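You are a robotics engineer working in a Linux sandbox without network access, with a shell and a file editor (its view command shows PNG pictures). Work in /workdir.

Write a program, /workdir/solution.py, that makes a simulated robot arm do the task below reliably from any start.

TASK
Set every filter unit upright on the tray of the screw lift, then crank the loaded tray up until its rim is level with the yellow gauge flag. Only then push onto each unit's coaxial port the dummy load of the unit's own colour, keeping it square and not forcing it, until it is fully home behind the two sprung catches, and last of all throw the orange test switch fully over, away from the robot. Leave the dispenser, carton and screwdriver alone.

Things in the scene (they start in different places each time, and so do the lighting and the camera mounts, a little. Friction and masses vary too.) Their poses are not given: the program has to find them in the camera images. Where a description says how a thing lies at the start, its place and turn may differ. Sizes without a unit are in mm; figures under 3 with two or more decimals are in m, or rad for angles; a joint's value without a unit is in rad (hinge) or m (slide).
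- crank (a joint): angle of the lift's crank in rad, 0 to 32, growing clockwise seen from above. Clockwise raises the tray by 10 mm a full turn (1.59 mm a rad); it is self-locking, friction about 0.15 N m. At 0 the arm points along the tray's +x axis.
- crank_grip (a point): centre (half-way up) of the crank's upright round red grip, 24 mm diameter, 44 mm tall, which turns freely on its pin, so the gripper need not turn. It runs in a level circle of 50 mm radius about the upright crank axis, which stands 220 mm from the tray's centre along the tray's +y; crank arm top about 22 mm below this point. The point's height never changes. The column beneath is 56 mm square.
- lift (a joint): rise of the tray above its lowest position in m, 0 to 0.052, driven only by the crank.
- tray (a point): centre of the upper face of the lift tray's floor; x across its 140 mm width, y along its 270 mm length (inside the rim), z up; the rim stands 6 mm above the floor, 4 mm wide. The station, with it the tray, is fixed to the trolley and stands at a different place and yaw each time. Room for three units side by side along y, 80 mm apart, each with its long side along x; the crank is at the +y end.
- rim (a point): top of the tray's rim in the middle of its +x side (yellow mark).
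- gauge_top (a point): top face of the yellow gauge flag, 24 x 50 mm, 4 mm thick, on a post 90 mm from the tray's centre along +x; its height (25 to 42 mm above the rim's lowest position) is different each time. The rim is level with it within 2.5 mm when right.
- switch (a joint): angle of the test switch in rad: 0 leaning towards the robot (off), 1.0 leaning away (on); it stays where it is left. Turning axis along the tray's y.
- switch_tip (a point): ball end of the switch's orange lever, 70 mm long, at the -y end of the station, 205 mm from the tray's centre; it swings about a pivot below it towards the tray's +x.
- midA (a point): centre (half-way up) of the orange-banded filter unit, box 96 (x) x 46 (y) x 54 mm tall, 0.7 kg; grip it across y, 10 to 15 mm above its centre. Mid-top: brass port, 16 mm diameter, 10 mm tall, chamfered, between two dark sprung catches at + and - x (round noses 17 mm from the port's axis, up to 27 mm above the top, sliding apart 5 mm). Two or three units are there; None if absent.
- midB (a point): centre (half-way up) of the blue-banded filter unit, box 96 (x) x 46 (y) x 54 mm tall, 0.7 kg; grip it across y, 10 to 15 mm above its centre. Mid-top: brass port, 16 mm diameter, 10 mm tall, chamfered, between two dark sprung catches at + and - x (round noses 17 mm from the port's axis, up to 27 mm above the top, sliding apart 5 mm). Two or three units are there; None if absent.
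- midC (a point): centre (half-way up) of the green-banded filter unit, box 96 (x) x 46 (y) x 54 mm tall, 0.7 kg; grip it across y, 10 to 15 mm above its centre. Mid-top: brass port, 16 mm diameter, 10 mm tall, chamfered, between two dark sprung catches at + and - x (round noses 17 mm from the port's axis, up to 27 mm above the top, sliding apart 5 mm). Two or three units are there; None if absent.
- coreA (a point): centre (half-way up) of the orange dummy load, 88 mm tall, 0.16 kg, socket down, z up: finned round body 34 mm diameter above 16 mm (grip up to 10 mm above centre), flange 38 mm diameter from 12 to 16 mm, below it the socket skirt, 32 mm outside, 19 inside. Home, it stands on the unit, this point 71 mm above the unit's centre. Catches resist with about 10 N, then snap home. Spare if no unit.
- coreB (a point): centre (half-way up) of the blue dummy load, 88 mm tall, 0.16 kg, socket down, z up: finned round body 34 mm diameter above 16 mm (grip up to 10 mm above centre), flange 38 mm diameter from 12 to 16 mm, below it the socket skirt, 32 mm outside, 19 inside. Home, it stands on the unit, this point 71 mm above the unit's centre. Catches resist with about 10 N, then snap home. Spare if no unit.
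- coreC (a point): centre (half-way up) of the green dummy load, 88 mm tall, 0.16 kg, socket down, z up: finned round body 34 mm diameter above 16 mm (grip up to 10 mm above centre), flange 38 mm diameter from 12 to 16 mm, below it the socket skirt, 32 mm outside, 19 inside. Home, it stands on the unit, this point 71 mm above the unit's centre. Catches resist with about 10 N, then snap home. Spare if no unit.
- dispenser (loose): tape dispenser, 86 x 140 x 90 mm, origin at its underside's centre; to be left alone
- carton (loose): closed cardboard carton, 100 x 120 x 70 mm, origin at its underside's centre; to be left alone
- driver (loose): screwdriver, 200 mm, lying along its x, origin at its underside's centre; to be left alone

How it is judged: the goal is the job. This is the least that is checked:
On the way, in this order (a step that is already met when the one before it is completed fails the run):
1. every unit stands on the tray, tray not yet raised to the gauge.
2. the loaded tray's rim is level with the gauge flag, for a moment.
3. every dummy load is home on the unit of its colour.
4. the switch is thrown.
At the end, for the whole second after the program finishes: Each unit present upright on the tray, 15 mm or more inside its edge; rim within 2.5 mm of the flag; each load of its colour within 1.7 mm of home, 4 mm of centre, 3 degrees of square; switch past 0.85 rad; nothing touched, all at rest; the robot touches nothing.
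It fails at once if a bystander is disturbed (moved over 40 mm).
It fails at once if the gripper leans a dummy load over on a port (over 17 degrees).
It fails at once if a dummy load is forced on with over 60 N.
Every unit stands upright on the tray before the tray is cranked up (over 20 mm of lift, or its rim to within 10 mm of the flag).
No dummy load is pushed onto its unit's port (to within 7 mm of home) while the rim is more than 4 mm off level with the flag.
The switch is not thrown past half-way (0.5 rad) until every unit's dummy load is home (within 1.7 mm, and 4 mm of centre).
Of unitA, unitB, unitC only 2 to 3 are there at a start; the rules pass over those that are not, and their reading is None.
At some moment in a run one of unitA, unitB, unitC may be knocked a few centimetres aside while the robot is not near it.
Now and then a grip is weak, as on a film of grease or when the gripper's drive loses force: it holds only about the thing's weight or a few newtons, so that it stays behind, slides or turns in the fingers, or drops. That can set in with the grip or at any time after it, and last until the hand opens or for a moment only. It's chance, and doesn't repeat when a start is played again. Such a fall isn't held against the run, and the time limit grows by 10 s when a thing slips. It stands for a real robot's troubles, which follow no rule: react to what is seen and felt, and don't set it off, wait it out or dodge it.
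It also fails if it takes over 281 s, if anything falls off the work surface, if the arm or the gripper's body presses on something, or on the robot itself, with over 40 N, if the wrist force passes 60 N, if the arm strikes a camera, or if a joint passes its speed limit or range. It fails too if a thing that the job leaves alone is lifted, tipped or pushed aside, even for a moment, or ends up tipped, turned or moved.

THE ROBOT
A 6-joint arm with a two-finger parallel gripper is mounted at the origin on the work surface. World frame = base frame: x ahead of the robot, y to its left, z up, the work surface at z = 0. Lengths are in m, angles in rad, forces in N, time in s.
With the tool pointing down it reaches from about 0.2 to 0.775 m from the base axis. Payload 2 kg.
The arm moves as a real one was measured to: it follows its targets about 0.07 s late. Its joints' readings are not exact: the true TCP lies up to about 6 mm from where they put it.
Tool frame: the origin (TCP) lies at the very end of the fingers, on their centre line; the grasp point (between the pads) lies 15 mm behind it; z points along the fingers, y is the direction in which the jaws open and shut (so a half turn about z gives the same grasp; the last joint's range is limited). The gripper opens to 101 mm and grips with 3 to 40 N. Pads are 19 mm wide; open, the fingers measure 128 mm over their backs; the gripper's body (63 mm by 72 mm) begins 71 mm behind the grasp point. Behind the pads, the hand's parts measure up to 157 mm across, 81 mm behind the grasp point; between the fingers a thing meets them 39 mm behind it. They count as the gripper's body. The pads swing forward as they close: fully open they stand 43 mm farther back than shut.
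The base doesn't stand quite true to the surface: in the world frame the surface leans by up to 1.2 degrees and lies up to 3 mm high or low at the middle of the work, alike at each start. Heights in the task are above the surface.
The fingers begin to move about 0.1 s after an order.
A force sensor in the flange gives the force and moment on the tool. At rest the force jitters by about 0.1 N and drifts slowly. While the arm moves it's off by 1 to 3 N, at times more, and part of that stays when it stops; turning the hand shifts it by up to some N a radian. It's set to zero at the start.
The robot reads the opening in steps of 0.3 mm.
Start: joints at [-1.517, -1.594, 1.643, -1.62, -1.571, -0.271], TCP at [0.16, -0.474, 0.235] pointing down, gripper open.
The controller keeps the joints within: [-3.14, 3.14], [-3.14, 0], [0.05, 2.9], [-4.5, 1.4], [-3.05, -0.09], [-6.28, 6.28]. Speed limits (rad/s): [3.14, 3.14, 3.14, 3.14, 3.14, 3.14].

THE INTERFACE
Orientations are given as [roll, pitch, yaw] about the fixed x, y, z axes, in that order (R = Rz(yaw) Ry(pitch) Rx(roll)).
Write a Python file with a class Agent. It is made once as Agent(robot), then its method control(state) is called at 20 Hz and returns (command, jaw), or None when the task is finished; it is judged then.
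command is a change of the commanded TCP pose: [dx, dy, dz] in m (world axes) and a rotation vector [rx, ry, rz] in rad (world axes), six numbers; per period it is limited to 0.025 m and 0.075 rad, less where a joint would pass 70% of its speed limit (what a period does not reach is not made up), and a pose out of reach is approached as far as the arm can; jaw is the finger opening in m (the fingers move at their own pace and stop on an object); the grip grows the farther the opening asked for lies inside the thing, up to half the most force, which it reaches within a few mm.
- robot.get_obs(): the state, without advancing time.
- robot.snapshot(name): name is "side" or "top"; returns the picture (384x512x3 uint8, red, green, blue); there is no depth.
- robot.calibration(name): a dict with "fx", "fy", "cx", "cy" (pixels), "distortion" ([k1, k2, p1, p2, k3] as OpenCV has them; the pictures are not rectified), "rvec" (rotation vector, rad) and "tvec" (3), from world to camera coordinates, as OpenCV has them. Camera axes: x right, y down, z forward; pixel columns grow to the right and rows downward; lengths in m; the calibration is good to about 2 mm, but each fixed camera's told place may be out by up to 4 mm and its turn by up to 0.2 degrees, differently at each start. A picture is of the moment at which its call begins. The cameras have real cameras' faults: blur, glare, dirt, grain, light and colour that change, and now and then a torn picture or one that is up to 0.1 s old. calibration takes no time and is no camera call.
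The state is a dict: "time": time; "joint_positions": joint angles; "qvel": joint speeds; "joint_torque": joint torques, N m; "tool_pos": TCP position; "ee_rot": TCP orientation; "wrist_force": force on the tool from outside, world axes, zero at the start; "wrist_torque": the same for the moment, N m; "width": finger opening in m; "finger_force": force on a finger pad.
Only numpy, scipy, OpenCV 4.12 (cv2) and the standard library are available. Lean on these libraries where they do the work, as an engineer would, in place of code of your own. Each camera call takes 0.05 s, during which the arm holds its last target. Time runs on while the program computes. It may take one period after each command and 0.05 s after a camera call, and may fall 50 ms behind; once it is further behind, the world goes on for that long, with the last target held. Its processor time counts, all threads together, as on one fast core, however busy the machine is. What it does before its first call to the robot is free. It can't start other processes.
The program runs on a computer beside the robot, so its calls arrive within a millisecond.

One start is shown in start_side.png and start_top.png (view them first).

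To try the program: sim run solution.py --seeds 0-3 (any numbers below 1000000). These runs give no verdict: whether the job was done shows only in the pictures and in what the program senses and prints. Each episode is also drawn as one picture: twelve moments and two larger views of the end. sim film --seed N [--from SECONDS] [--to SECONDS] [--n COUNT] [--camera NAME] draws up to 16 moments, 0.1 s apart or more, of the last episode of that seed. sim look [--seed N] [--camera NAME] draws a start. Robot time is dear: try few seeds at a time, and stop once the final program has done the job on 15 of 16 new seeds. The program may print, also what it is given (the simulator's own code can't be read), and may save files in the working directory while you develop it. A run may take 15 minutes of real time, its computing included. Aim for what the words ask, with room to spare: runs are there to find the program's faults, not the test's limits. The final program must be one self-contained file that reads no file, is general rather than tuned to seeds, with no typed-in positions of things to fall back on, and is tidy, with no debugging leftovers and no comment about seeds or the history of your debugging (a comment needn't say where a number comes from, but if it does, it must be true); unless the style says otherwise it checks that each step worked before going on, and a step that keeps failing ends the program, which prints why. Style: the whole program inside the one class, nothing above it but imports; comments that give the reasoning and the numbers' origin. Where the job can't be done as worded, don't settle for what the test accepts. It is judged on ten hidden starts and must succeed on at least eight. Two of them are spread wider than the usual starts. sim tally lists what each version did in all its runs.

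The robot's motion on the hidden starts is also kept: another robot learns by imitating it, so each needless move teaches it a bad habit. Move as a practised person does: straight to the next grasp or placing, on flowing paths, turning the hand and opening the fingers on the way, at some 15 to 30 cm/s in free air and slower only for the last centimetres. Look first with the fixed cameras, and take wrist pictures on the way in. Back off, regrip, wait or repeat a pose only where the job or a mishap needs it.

View /workdir/start_side.png

View /workdir/start_top.png

```bash
cd /workdir; ls -la; sim --help; sim run --help; sim look --help; sim film --help; nproc; python3 -c "import cv2,scipy,numpy;print(cv2.__version__,scipy.__version__,numpy.__version__)"
```

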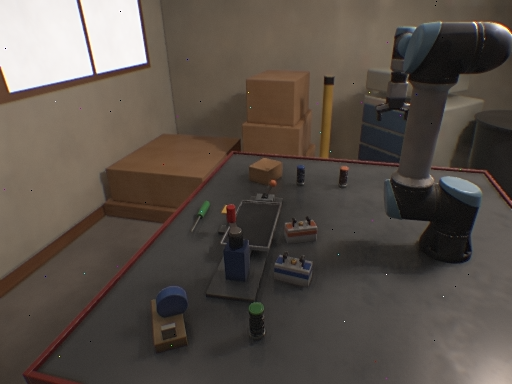

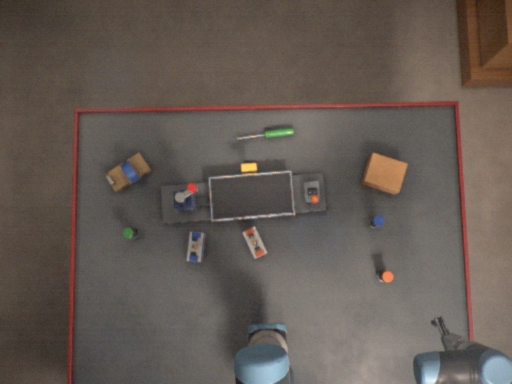

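```text
total 492
drwxr-xr-x  3 agent agent   4096 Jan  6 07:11 .
drwxr-xr-x 23 root  root    4096 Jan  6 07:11 ..
drwxr-xr-x  2 agent agent   4096 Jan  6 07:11 pics
-rw-r--r--  1 agent agent 223355 Jan  1  1970 start_side.png
-rw-r--r--  1 agent agent 263450 Jan  1  1970 start_top.png
usage: sim [-h] {run,look,film,tally} ...

positional arguments:
  {run,look,film,tally}

options:
  -h, --help            show this help message and exit
usage: sim run [-h] [--seeds SEEDS] [--film] program

positional arguments:
  program

options:
  -h, --help     show this help message and exit
  --seeds SEEDS
  --film
usage: sim look [-h] [--seed SEED] [--camera CAMERA]

options:
  -h, --help       show this help message and exit
  --seed SEED
  --camera CAMERA
usage: sim film [-h] [--seed SEED] [--from START] [--to STOP] [--n N]
                [--camera CAMERA]

options:
  -h, --help       show this help message and exit
  --seed SEED
  --from START
  --to STOP
  --n N
  --camera CAMERA
4
4.12.0 1.16.1 2.3.5
```

```bash
cd /workdir; mkdir -p d; cat > probe.py <<'E'
import numpy as np, cv2, pickle, time, os
class Agent:
    def __init__(s, r):
        s.r=r
    def control(s, st):
        r=s.r
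        o={'st':st}
        for n in ('top','side'):
            o[n+'_cal']=r.calibration(n)
            o[n]=[r.snapshot(n) for i in range(8)]
        k=len([f for f in os.listdir('/workdir/d') if f.startswith('p')])
        pickle.dump(o,open('/workdir/d/p%d.pkl'%k,'wb'))
        print(k,st,o['top_cal'],o['side_cal'])
        return None
E
sim run probe.py --seeds 0-1; ls d pics; sim tally
```

```text
seed 0: ran (2.1 s)
  peaks (forces smoothed over 0.04 s; joint_speed as a share of its limit): {'wrist_N': 0.02, 'joint_speed': 0.0}
  printed:
    0 {'time': 0.0, 'joint_positions': array([-1.517304, -1.5939  ,  1.643424, -1.6203  , -1.5708  , -0.27132 ]), 'qvel': array([ 1.54055969e-03, -4.06319307e-04, -1.90689566e-03, -1.29704267e-03,
           -1.64456480e-03, -9.88471614e-05]), 'joint_torque': array([ 4.30679330e-02, -2.16888879e+01, -2.25125745e+01, -2.40128714e+00,
           -7.84384408e-03,  1.68699841e-03]), 'tool_pos': array([ 0.15956178, -0.47384093,  0.23498207]), 'ee_rot': array([-3.14159074e+00,  2.05676309e-05, -1.24598400e+00]), 'wrist_force': array([0., 0., 0.]), 'wrist_torque': array([-6.89360063e-05, -9.69951632e-04,  5.86733829e-04]), 'finger_force': 0.0, 'width': 0.100804} {'fx': 484.05333333333334, 'fy': 484.05333333333334, 'cx': 268.94, 'cy': 202.91333333333333, 'distortion': array([-0.0024,  0.    ,  0.    ,  0.    ,  0.    ]), 'rvec': array([ 2.16216021, -2.17388116,  0.13305848]), 'tvec': array([-0.01406388,  0.59118748,  1.5984491 ])} {'fx': 345.12, 'fy': 344.74666666666667, 'cx': 263.21733333333333, 'cy': 191.98, 'distortion': array([-5.457e-02,  6.415e-02,  2.800e-04, -1.000e-05, -2.073e-02]), 'rvec': array([ 0.31489391, -2.53955635,  1.61376172]), 'tvec': array([0.5613112 , 0.18535455, 1.06700894])}
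seed 1: ran (2.1 s)
  peaks (forces smoothed over 0.04 s; joint_speed as a share of its limit): {'wrist_N': 0.02, 'joint_speed': 0.0}
  printed:
    1 {'time': 0.0, 'joint_positions': array([-1.517292, -1.5939  ,  1.6434  , -1.620312, -1.5708  , -0.271296]), 'qvel': array([ 0.00012222,  0.00059351, -0.00160439, -0.00052878,  0.00230223,
            0.00169077]), 'joint_torque': array([ 4.40027595e-02, -2.16945408e+01, -2.25104409e+01, -2.40064695e+00,
           -3.08017597e-03,  3.97706782e-03]), 'tool_pos': array([ 0.15956813, -0.47385146,  0.23499507]), 'ee_rot': array([ 3.14158491e+00, -1.41156018e-05, -1.24599600e+00]), 'wrist_force': array([0., 0., 0.]), 'wrist_torque': array([0.01124229, 0.00749443, 0.00423622]), 'finger_force': 0.0, 'width': 0.100804} {'fx': 484.05333333333334, 'fy': 484.05333333333334, 'cx': 268.94, 'cy': 202.91333333333333, 'distortion': array([-0.0024,  0.    ,  0.    ,  0.    ,  0.    ]), 'rvec': array([ 2.14144981, -2.18432739,  0.13644994]), 'tvec': array([0.0080815 , 0.58920622, 1.61876563])} {'fx': 345.12, 'fy': 344.74666666666667, 'cx': 263.21733333333333, 'cy': 191.98, 'distortion': array([-5.457e-02,  6.415e-02,  2.800e-04, -1.000e-05, -2.073e-02]), 'rvec': array([ 0.25708916, -2.53935789,  1.58834357]), 'tvec': array([0.56802247, 0.15686695, 1.08957277])}
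2 run
d:
p0.pkl
p1.pkl

pics:
version 1, probe.py: 2 runs, on seeds 0-1; peak wrist force 0 N, highest fall 0 mm, largest shift of a thing to be left alone 0 mm
The program as it stands hasn't run.
```

```bash
cd /workdir; sim look --seed 2; sim look --seed 3 --camera top; ls -la pics; cat > v.py <<'E'
import pickle,cv2,numpy as np,sys
for k in (0,1):
    o=pickle.load(open(f'd/p{k}.pkl','rb'))
    for n,(x0,x1,y0,y1) in (('top',(80,450,90,330)),('side',(120,400,140,370))):
        im=np.median(np.array(o[n]),0).astype(np.uint8)[y0:y1,x0:x1,::-1]
        cv2.imwrite(f'd/{n}{k}.png',cv2.resize(im,None,fx=4.5,fy=4.5,interpolation=cv2.INTER_CUBIC))
        c=o[n+'_cal'];R=cv2.Rodrigues(c['rvec'])[0];print(n,-R.T@c['tvec'])
E
python3 v.py
```

View /workdir/d/top0.png

View /workdir/d/side0.png

View /workdir/d/top1.png

View /workdir/d/side1.png

```text
picture: /workdir/pics/look_1.png
picture: /workdir/pics/look_2.png
total 480
drwxr-xr-x 2 agent agent   4096 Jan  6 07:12 .
drwxr-xr-x 4 agent agent   4096 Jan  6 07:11 ..
-rw-r--r-- 1 agent agent 226702 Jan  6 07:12 look_1.png
-rw-r--r-- 1 agent agent 250887 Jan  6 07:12 look_2.png
top [ 4.07633798e-01 -6.11459124e-04  1.65486382e+00]
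side [0.34425002 0.99567635 0.61486192]
top [0.39248413 0.00939718 1.6773489 ]
side [0.34368762 1.01033267 0.6289136 ]
```

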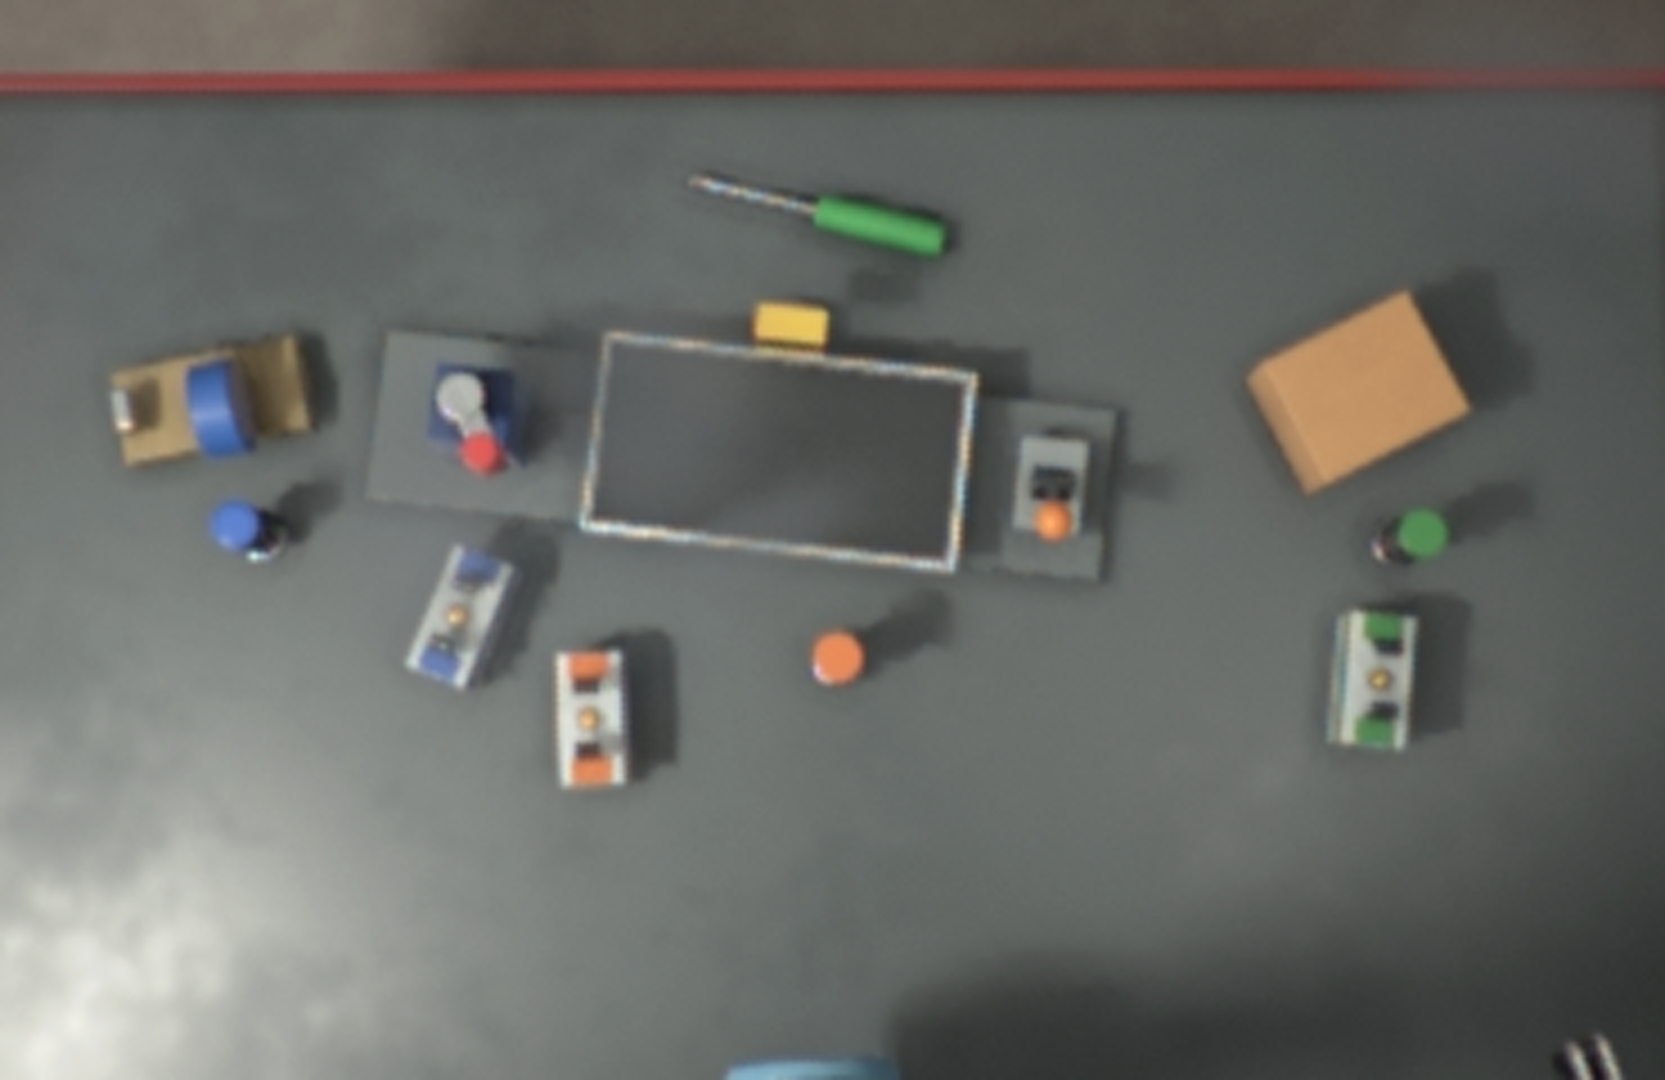

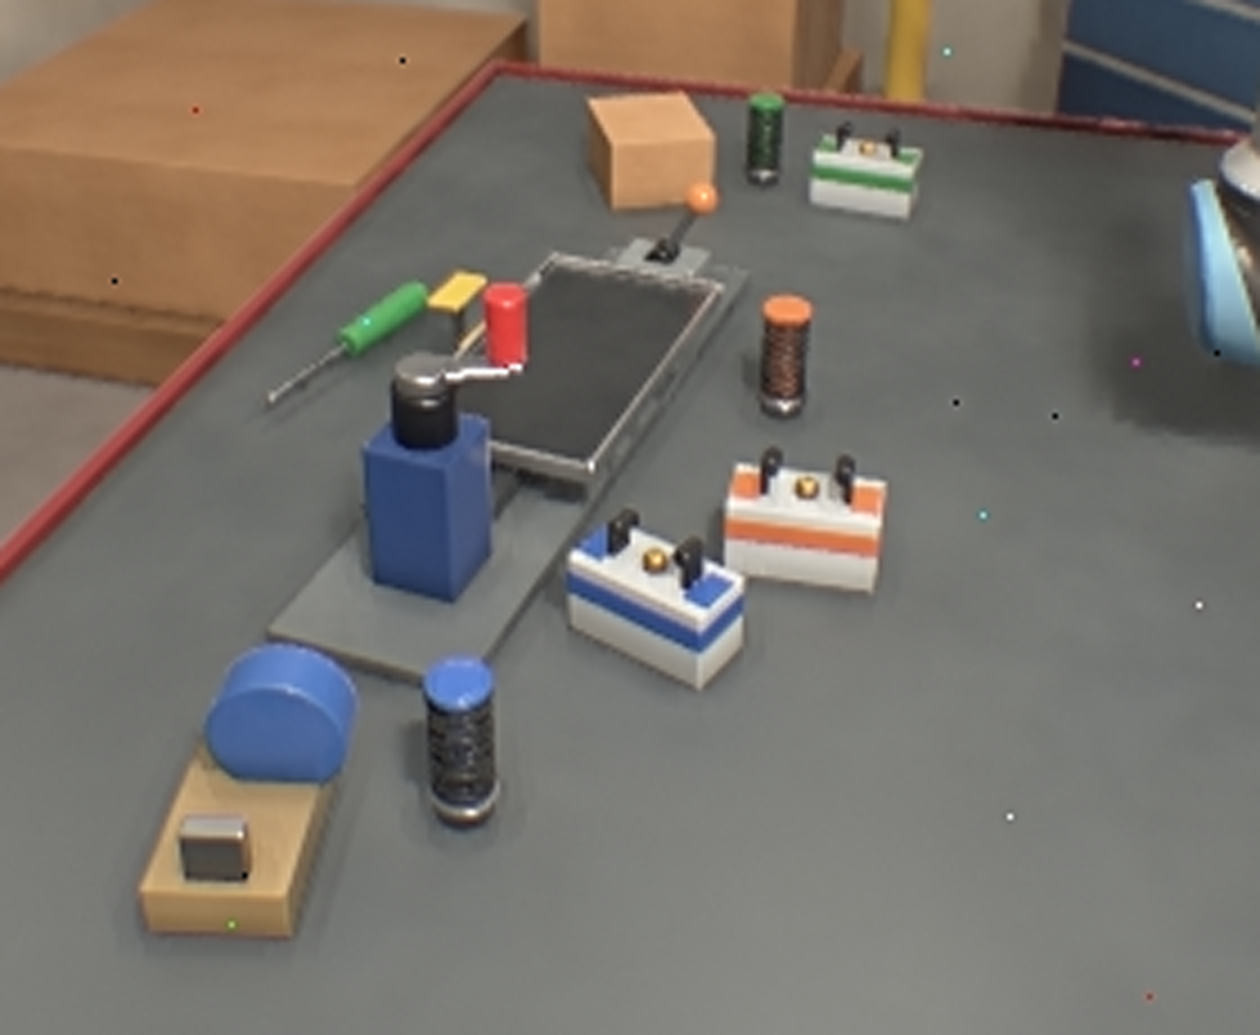

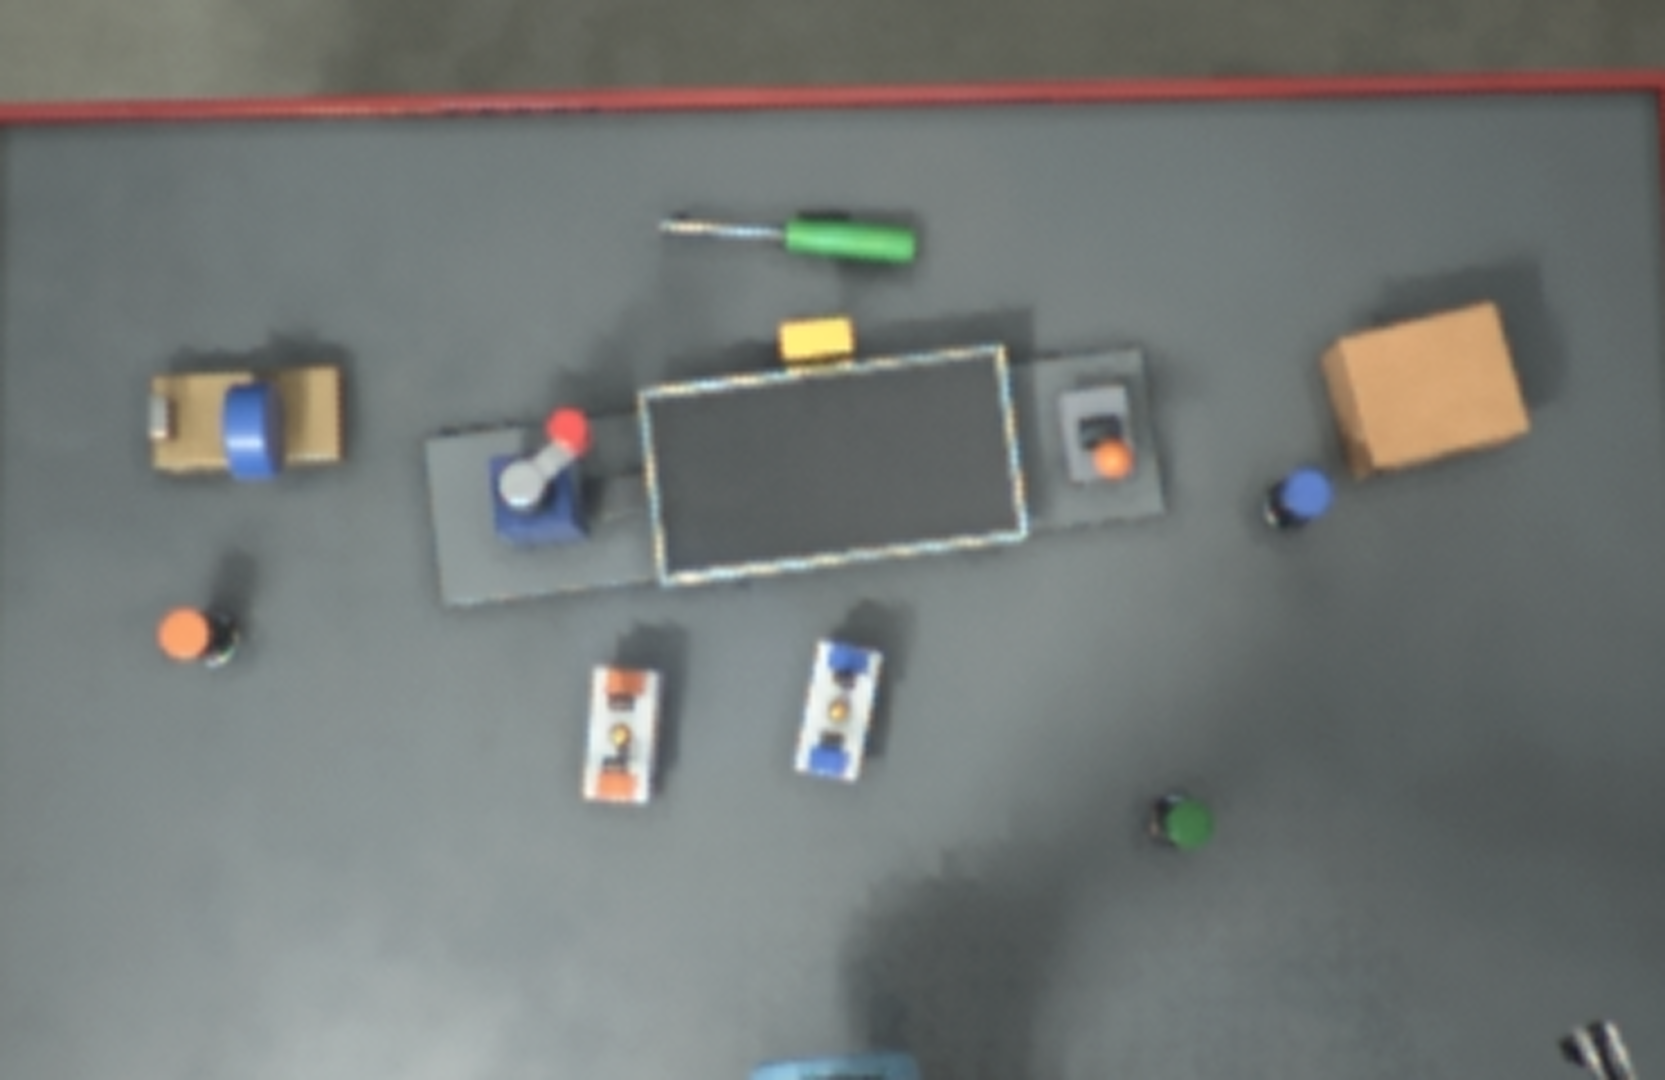

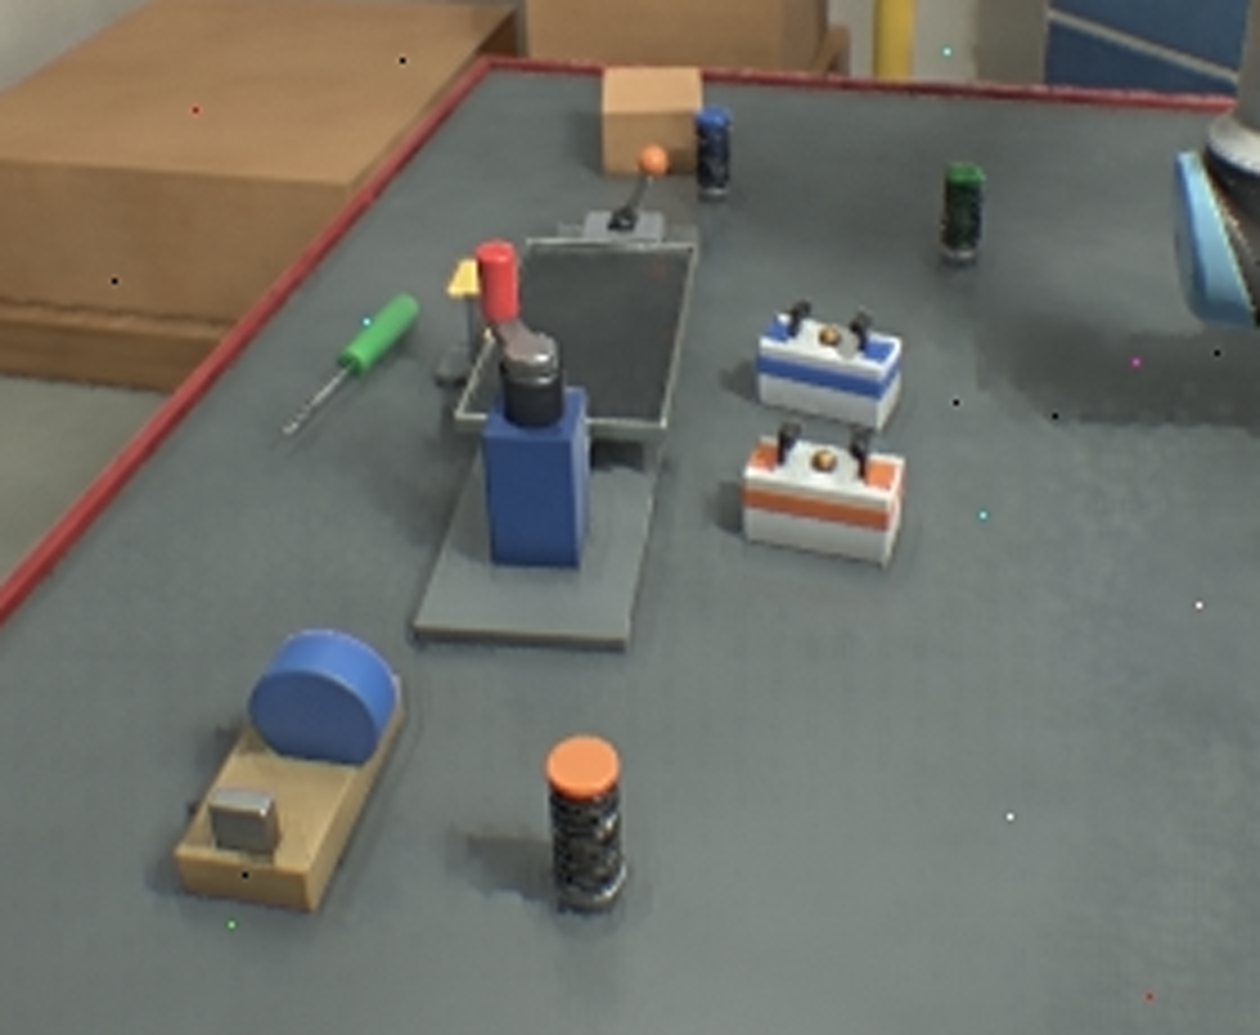

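```bash
cd /workdir; sed -i 's/range(8)/range(3)/; s/print(k,.*/print(k)/' probe.py; sim run probe.py --seeds 2-19 | grep -v peaks | tr '\n' ' '; cat > v.py <<'E'
import pickle,cv2,numpy as np,sys
for n,(x0,x1,y0,y1) in (('top',(70,470,90,350)),('side',(100,420,130,384))):
    ims=[]
    for k in range(2,20):
        o=pickle.load(open(f'd/p{k}.pkl','rb'))
        im=o[n][0][y0:y1,x0:x1,::-1].copy(); cv2.putText(im,str(k),(5,20),0,.6,(255,255,255))
        ims.append(im)
    for j in (0,1):
        g=np.vstack([np.hstack(ims[9*j+3*i:9*j+3*i+3]) for i in range(3)])
        cv2.imwrite(f'd/m{n}{j}.png',cv2.resize(g,None,fx=1.6,fy=1.6,interpolation=cv2.INTER_CUBIC))
E
python3 v.py
```

View /workdir/d/mtop0.png

View /workdir/d/mtop1.png

View /workdir/d/mside0.png

View /workdir/d/mside1.png

```text
seed 2: ran (1.6 s)   printed:     3 seed 3: ran (1.6 s)   printed:     2 seed 4: ran (1.6 s)   printed:     5 seed 5: ran (1.6 s)   printed:     4 seed 6: ran (1.6 s)   printed:     6 seed 7: ran (1.6 s)   printed:     7 seed 8: ran (1.6 s)   printed:     8 seed 9: ran (1.6 s)   printed:     9 seed 10: ran (1.6 s)   printed:     11 seed 11: ran (1.6 s)   printed:     10 seed 12: ran (1.6 s)   printed:     12 seed 13: ran (1.6 s)   printed:     13 seed 14: ran (1.6 s)   printed:     15 seed 15: ran (1.6 s)   printed:     14 seed 16: ran (1.6 s)   printed:     16 seed 17: ran (1.6 s)   printed:     17 seed 18: ran (1.6 s)   printed:     18 seed 19: ran (1.6 s)   printed:     19 18 run
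```

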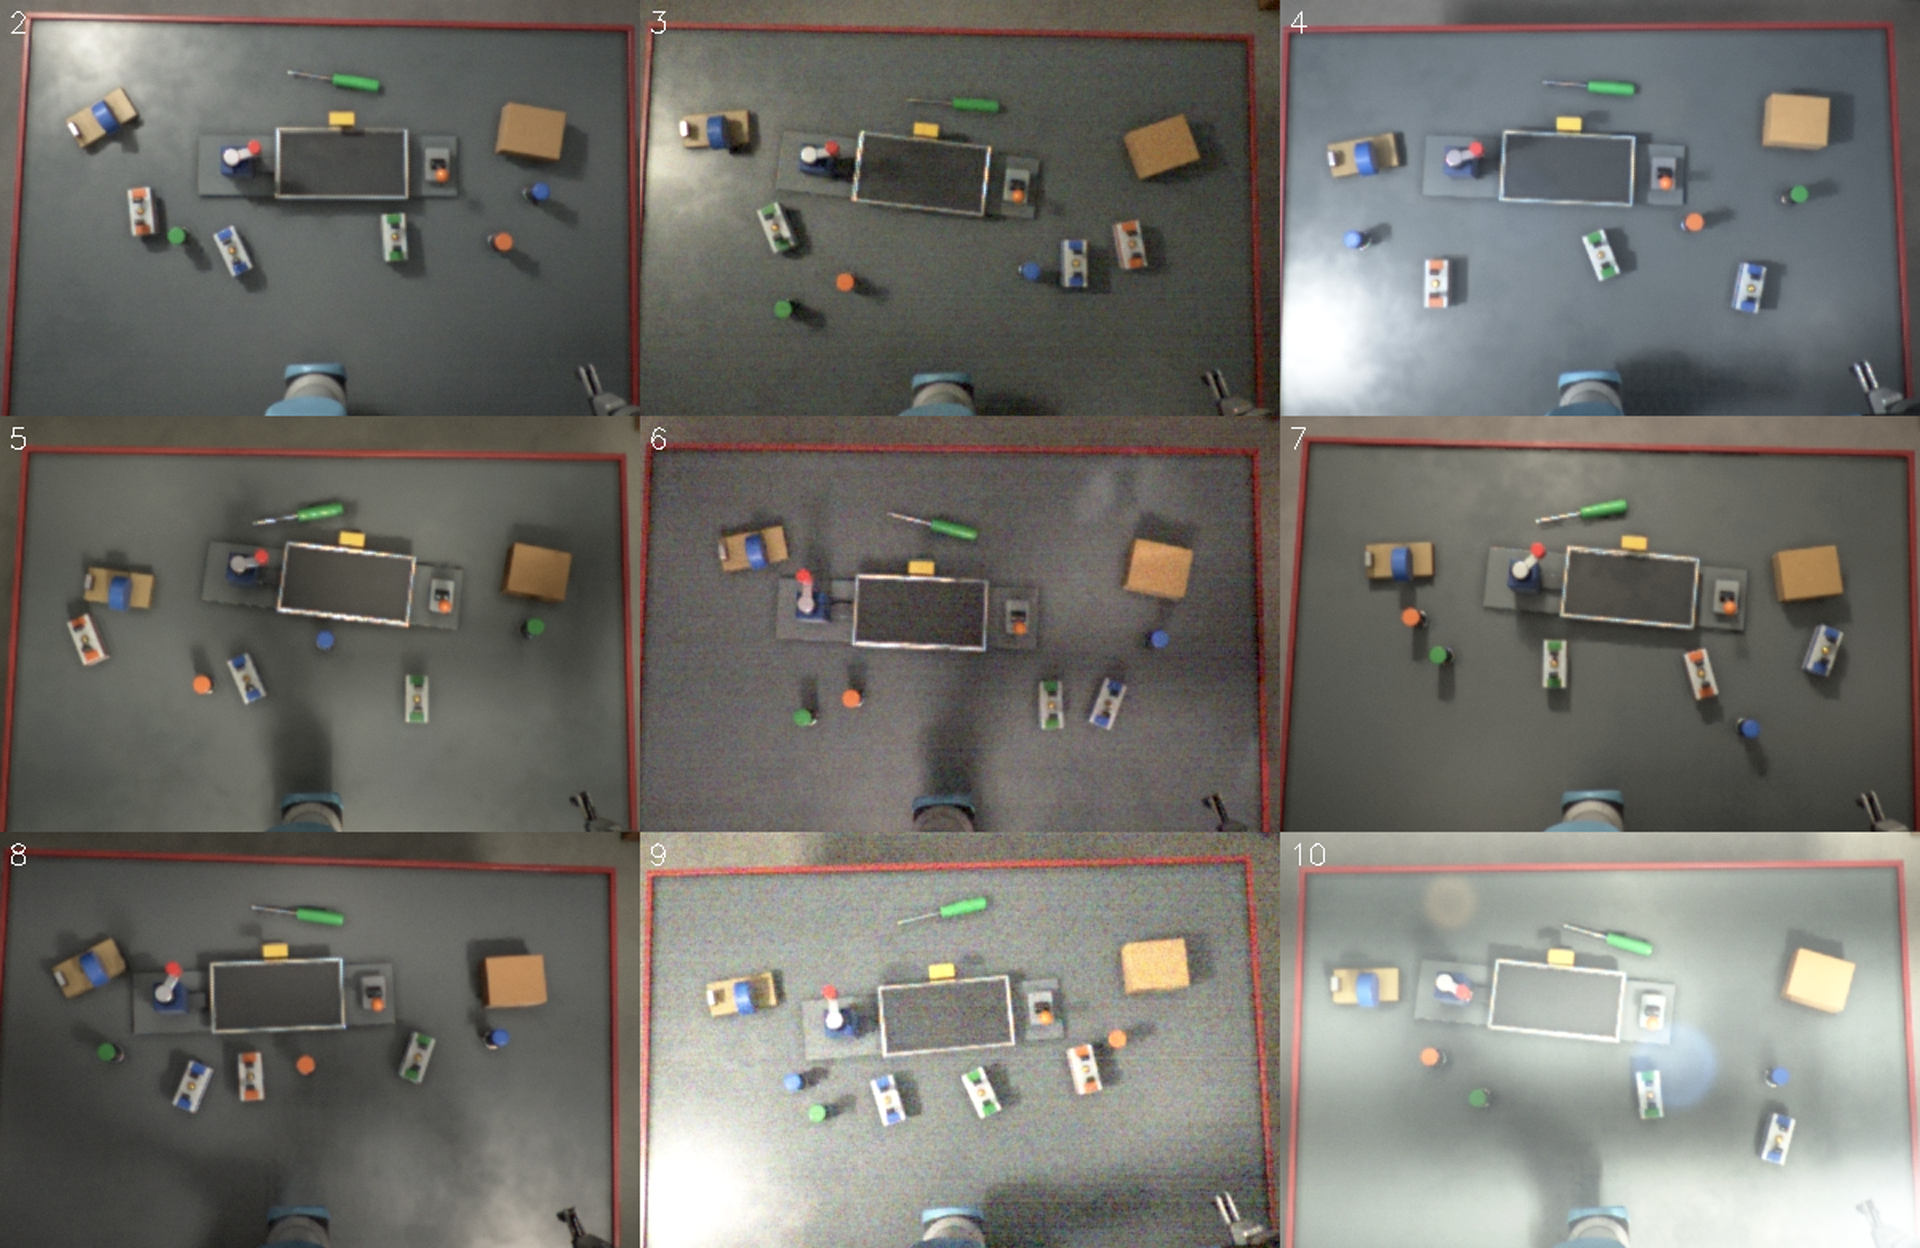

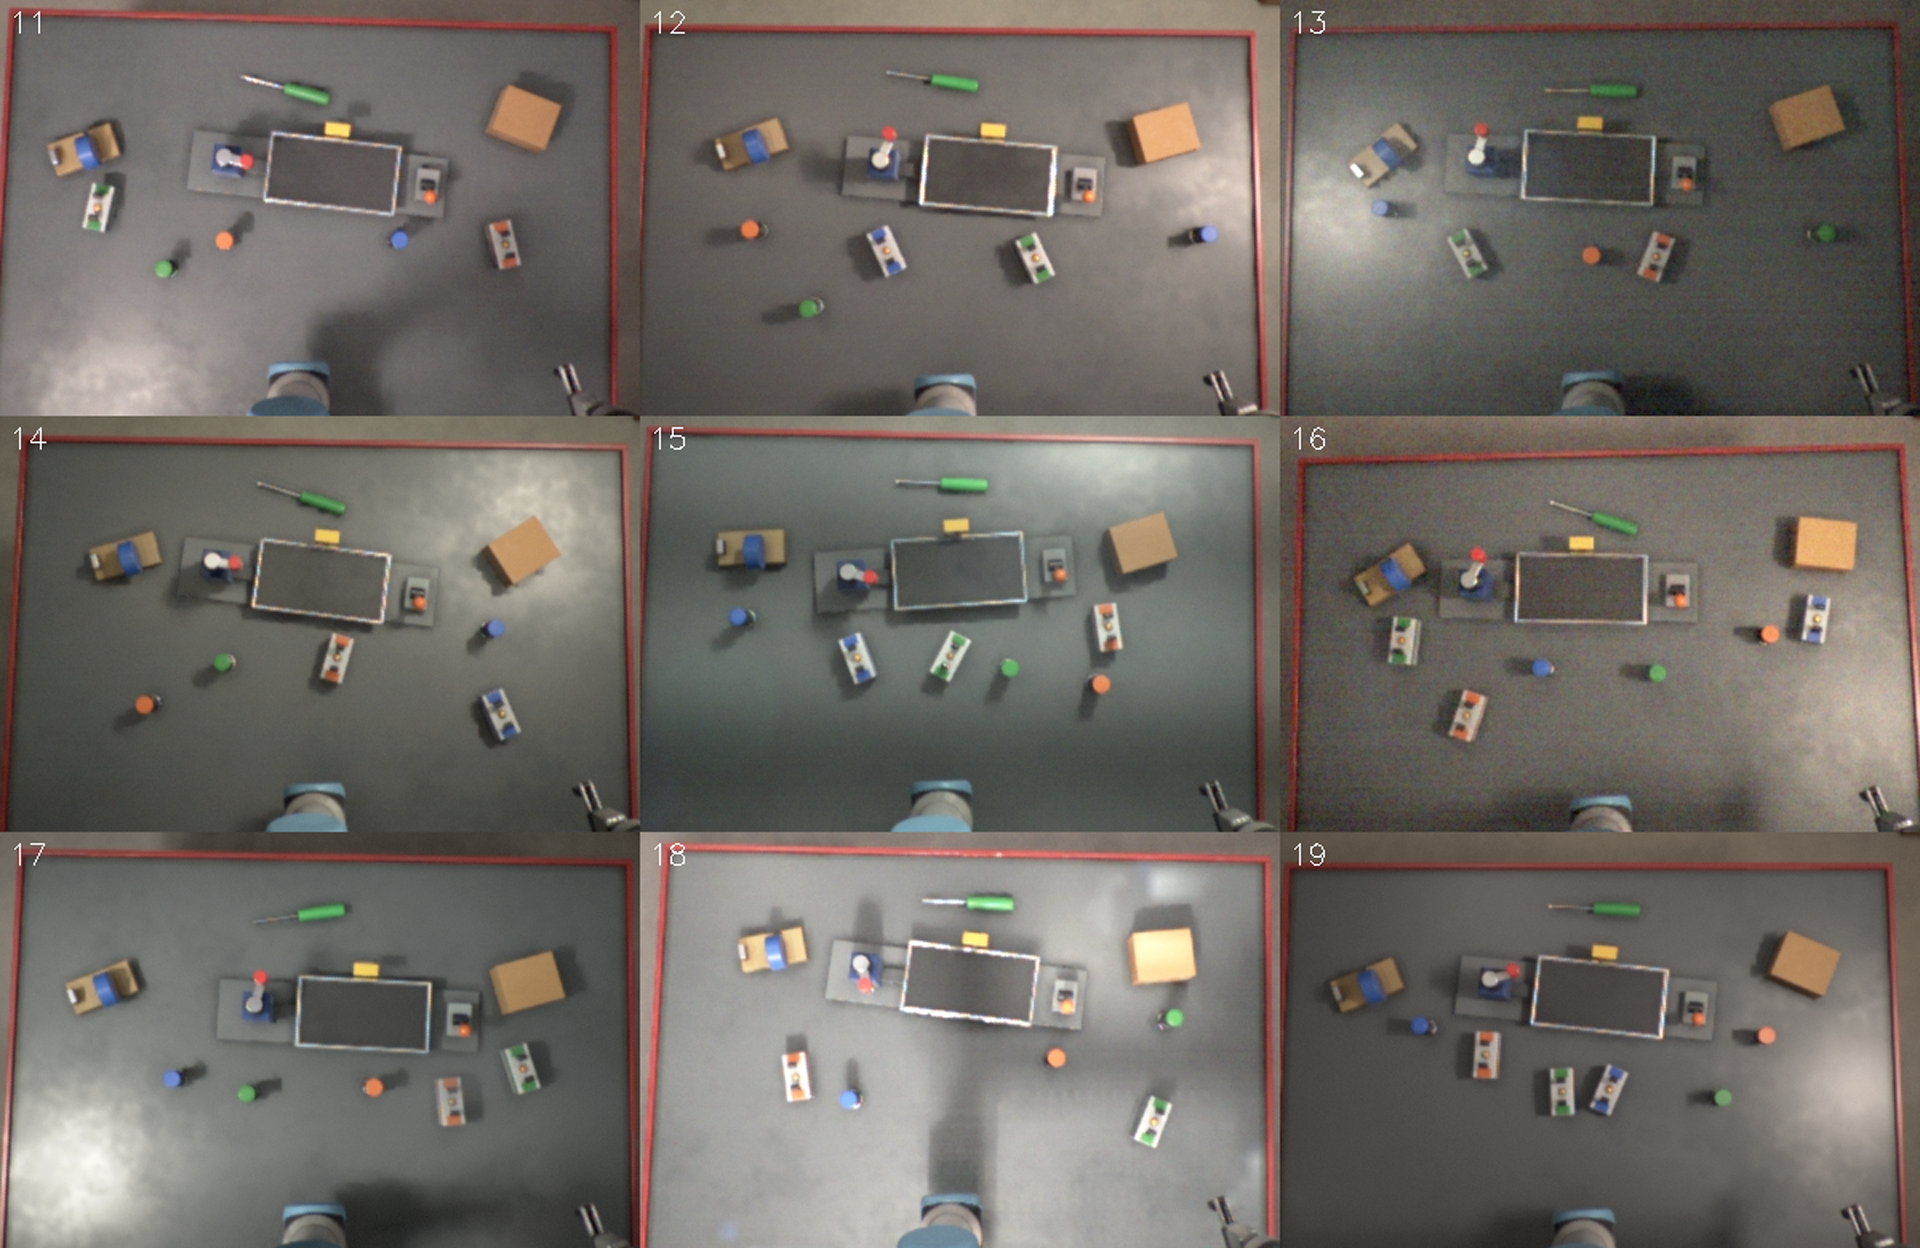

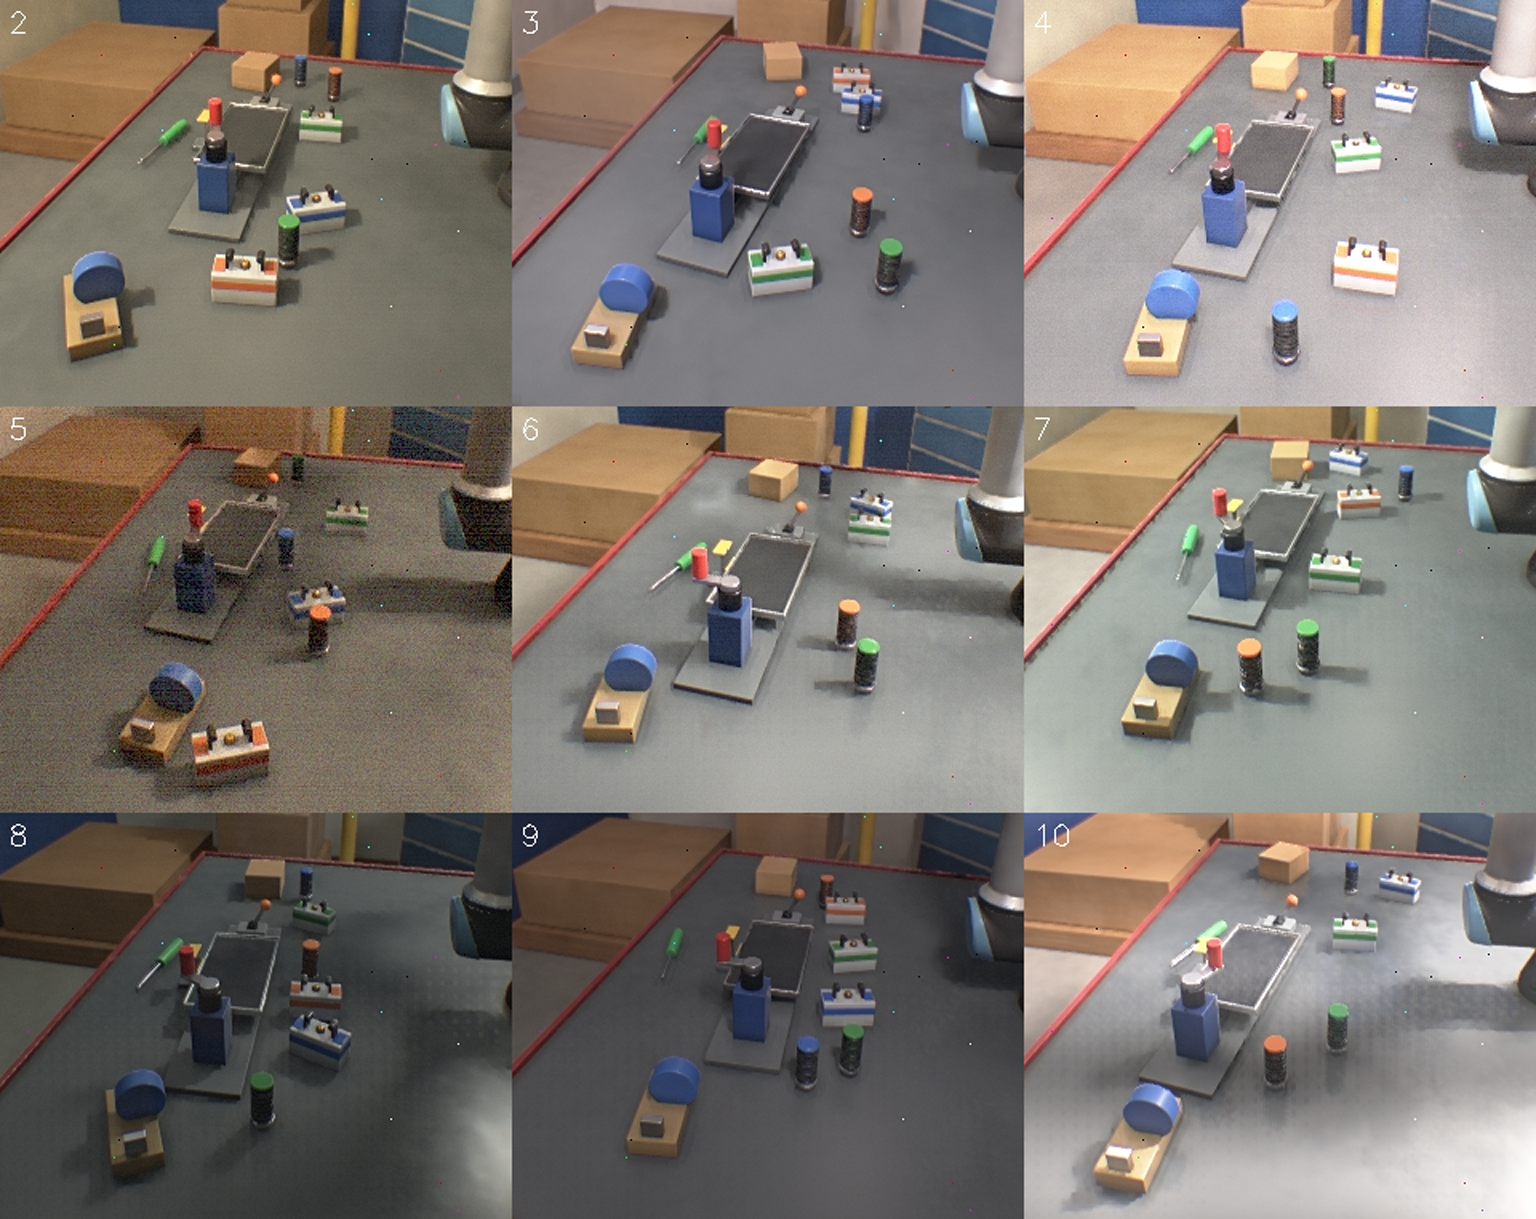

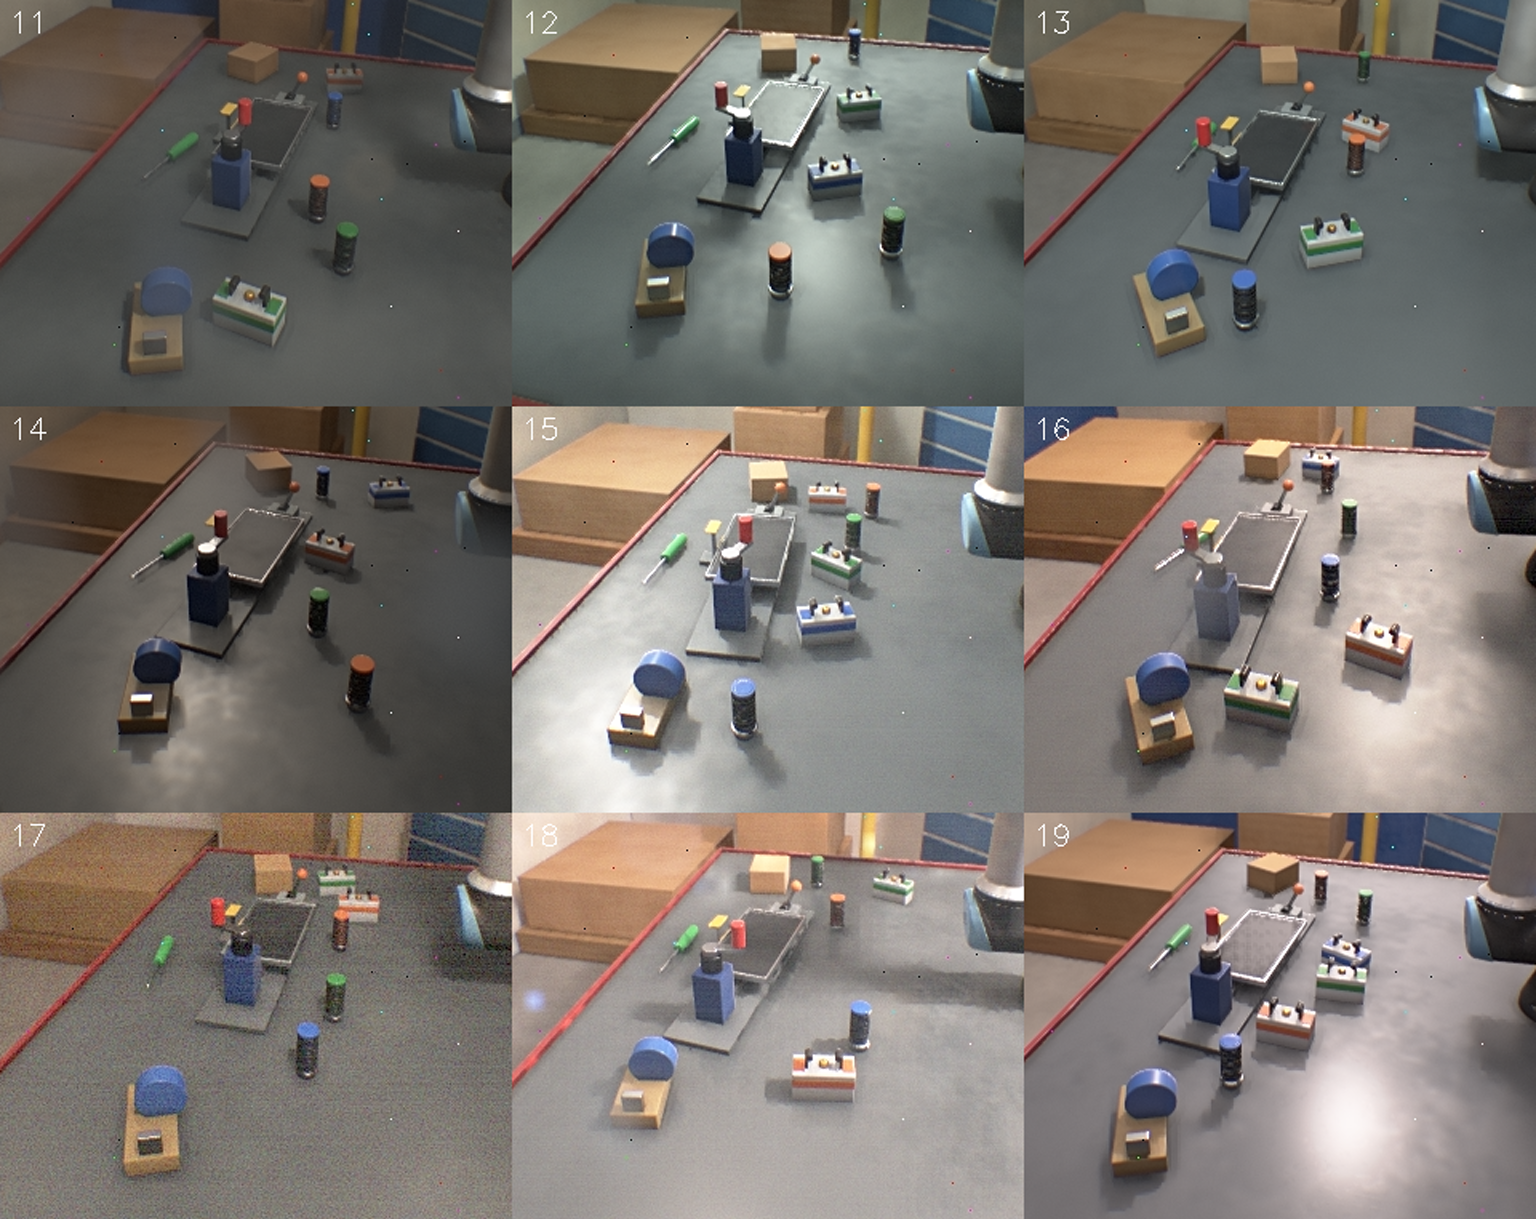

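```bash
cd /workdir; cat > tri.py <<'E'
import pickle,cv2,numpy as np
def ray(c,uv):
    K=np.array([[c['fx'],0,c['cx']],[0,c['fy'],c['cy']],[0,0,1]]);R=cv2.Rodrigues(c['rvec'])[0]
    p=cv2.undistortPoints(np.array([[uv]],float),K,c['distortion'])[0,0]
    d=R.T@np.r_[p,1];return -R.T@c['tvec'],d/np.linalg.norm(d)
def tri(o,t,s):
    t=[(t[0]+.5)/4.5-.5+80,(t[1]+.5)/4.5-.5+90];s=[(s[0]+.5)/4.5-.5+120,(s[1]+.5)/4.5-.5+140]
    a,d=ray(o['top_cal'],t);b,e=ray(o['side_cal'],s)
    l=np.linalg.lstsq(np.c_[d,-e],b-a,rcond=None)[0]
    return np.round((a+l[0]*d)*1e3,1),np.round((a+l[0]*d-b-l[1]*e)*1e3,1)
P={0:dict(flag=((791,325),(457,291)),ball=((1052,521),(702,198)),grip=((481,453),(506,292)),hub=((460,396),(422,370)),
 c1=((585,524),(592,467)),c2=((952,569),(721,287)),c3=((974,376),(553,257)),lo=((838,657),(787,308)),lb=((233,526),(459,677)),lg=((1423,532),(766,101)),
 po=((589,718),(806,486)),pb=((456,615),(655,559)),pg=((1380,679),(868,148)),plate=((366,497),(450,680)),plate2=((388,332),(268,630)),piv=((1053,484),(663,250))),
 1:dict(flag=((816,340),(466,277)),ball=((1112,459),(653,160)),grip=((568,428),(496,250)),hub=((521,485),(532,350)),c1=((664,581),(665,425)),c2=((1025,535),(696,244)),c3=((1002,348),(528,242)),c4=((642,393),(458,416)),
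 lo=((184,634),(583,764)),lb=((1307,493),(714,115)),lg=((1189,823),(964,172)),po=((620,736),(824,460)),pb=((838,711),(829,335)),piv=((1100,433),(623,217)))}
for k in P:
    o=pickle.load(open(f'd/p{k}.pkl','rb'))
    for n,v in P[k].items(): print(k,n,*tri(o,*v))
E
python3 tri.py
```

```text
0 flag [722.1  27.1  82.8] [4.2 1.2 0.9]
0 ball [ 575.3 -160.7   95.7] [4.7 0.7 0.4]
0 grip [612.  234.  199.8] [4.2 1.  0.8]
0 hub [658.7 256.6 153.3] [5.  1.4 1.1]
0 c1 [579.6 180.6  50.2] [8.5 1.6 1.1]
0 c2 [544.7 -90.7  51.5] [5.5 0.8 0.4]
0 c3 [ 689.2 -108.8   51.2] [4.8 1.1 0.8]
0 lo [478.7  -6.   84.7] [4.3 0.5 0.2]
0 lb [575.5 430.4  86.4] [4.8 1.2 0.8]
0 lg [ 567.  -431.3   85.8] [4.6 0.6 0.3]
0 po [436.6 175.8  56.3] [4.5 0.4 0.1]
0 pb [512.3 273.7  56.9] [5.4 0.8 0.5]
0 pg [ 461.6 -403.4   58.1] [4.8 0.4 0.1]
0 plate [605.4 351.4   9.5] [-1.8 -0.4 -0.3]
0 plate2 [732.8 337.2   8.4] [4.7 1.6 1.2]
0 piv [ 609.1 -167.6   40.3] [4.6 0.8 0.5]
1 flag [709.6  20.9  91.5] [-4.9 -1.3 -1. ]
1 ball [ 614.6 -193.5  104.8] [-1.3 -0.2 -0.1]
1 grip [629.1 190.7 204.6] [-0.9 -0.2 -0.2]
1 hub [596.6 229.6 158.5] [-1.6 -0.4 -0.3]
1 c1 [536.2 138.1  53.9] [-0.8 -0.1 -0.1]
1 c2 [ 565.1 -132.5   57.6] [-1.9 -0.3 -0.2]
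1 c3 [ 708.3 -119.6   54. ] [-1.1 -0.3 -0.2]
1 c4 [678.9 153.3  54.3] [-0.8 -0.2 -0.2]
1 lo [501.3 485.3  88.5] [-1.9 -0.3 -0.2]
1 lb [ 588.3 -337.5   92.4] [-0. -0. -0.]
1 lg [ 350.3 -241.7   91.6] [-2.4 -0.   0.1]
1 po [421.5 171.1  60.9] [-3.7 -0.3 -0.1]
1 pb [436.6  10.   62.2] [-3.5 -0.3 -0.1]
1 piv [ 642.5 -192.3   48.8] [-1.4 -0.3 -0.2]
```

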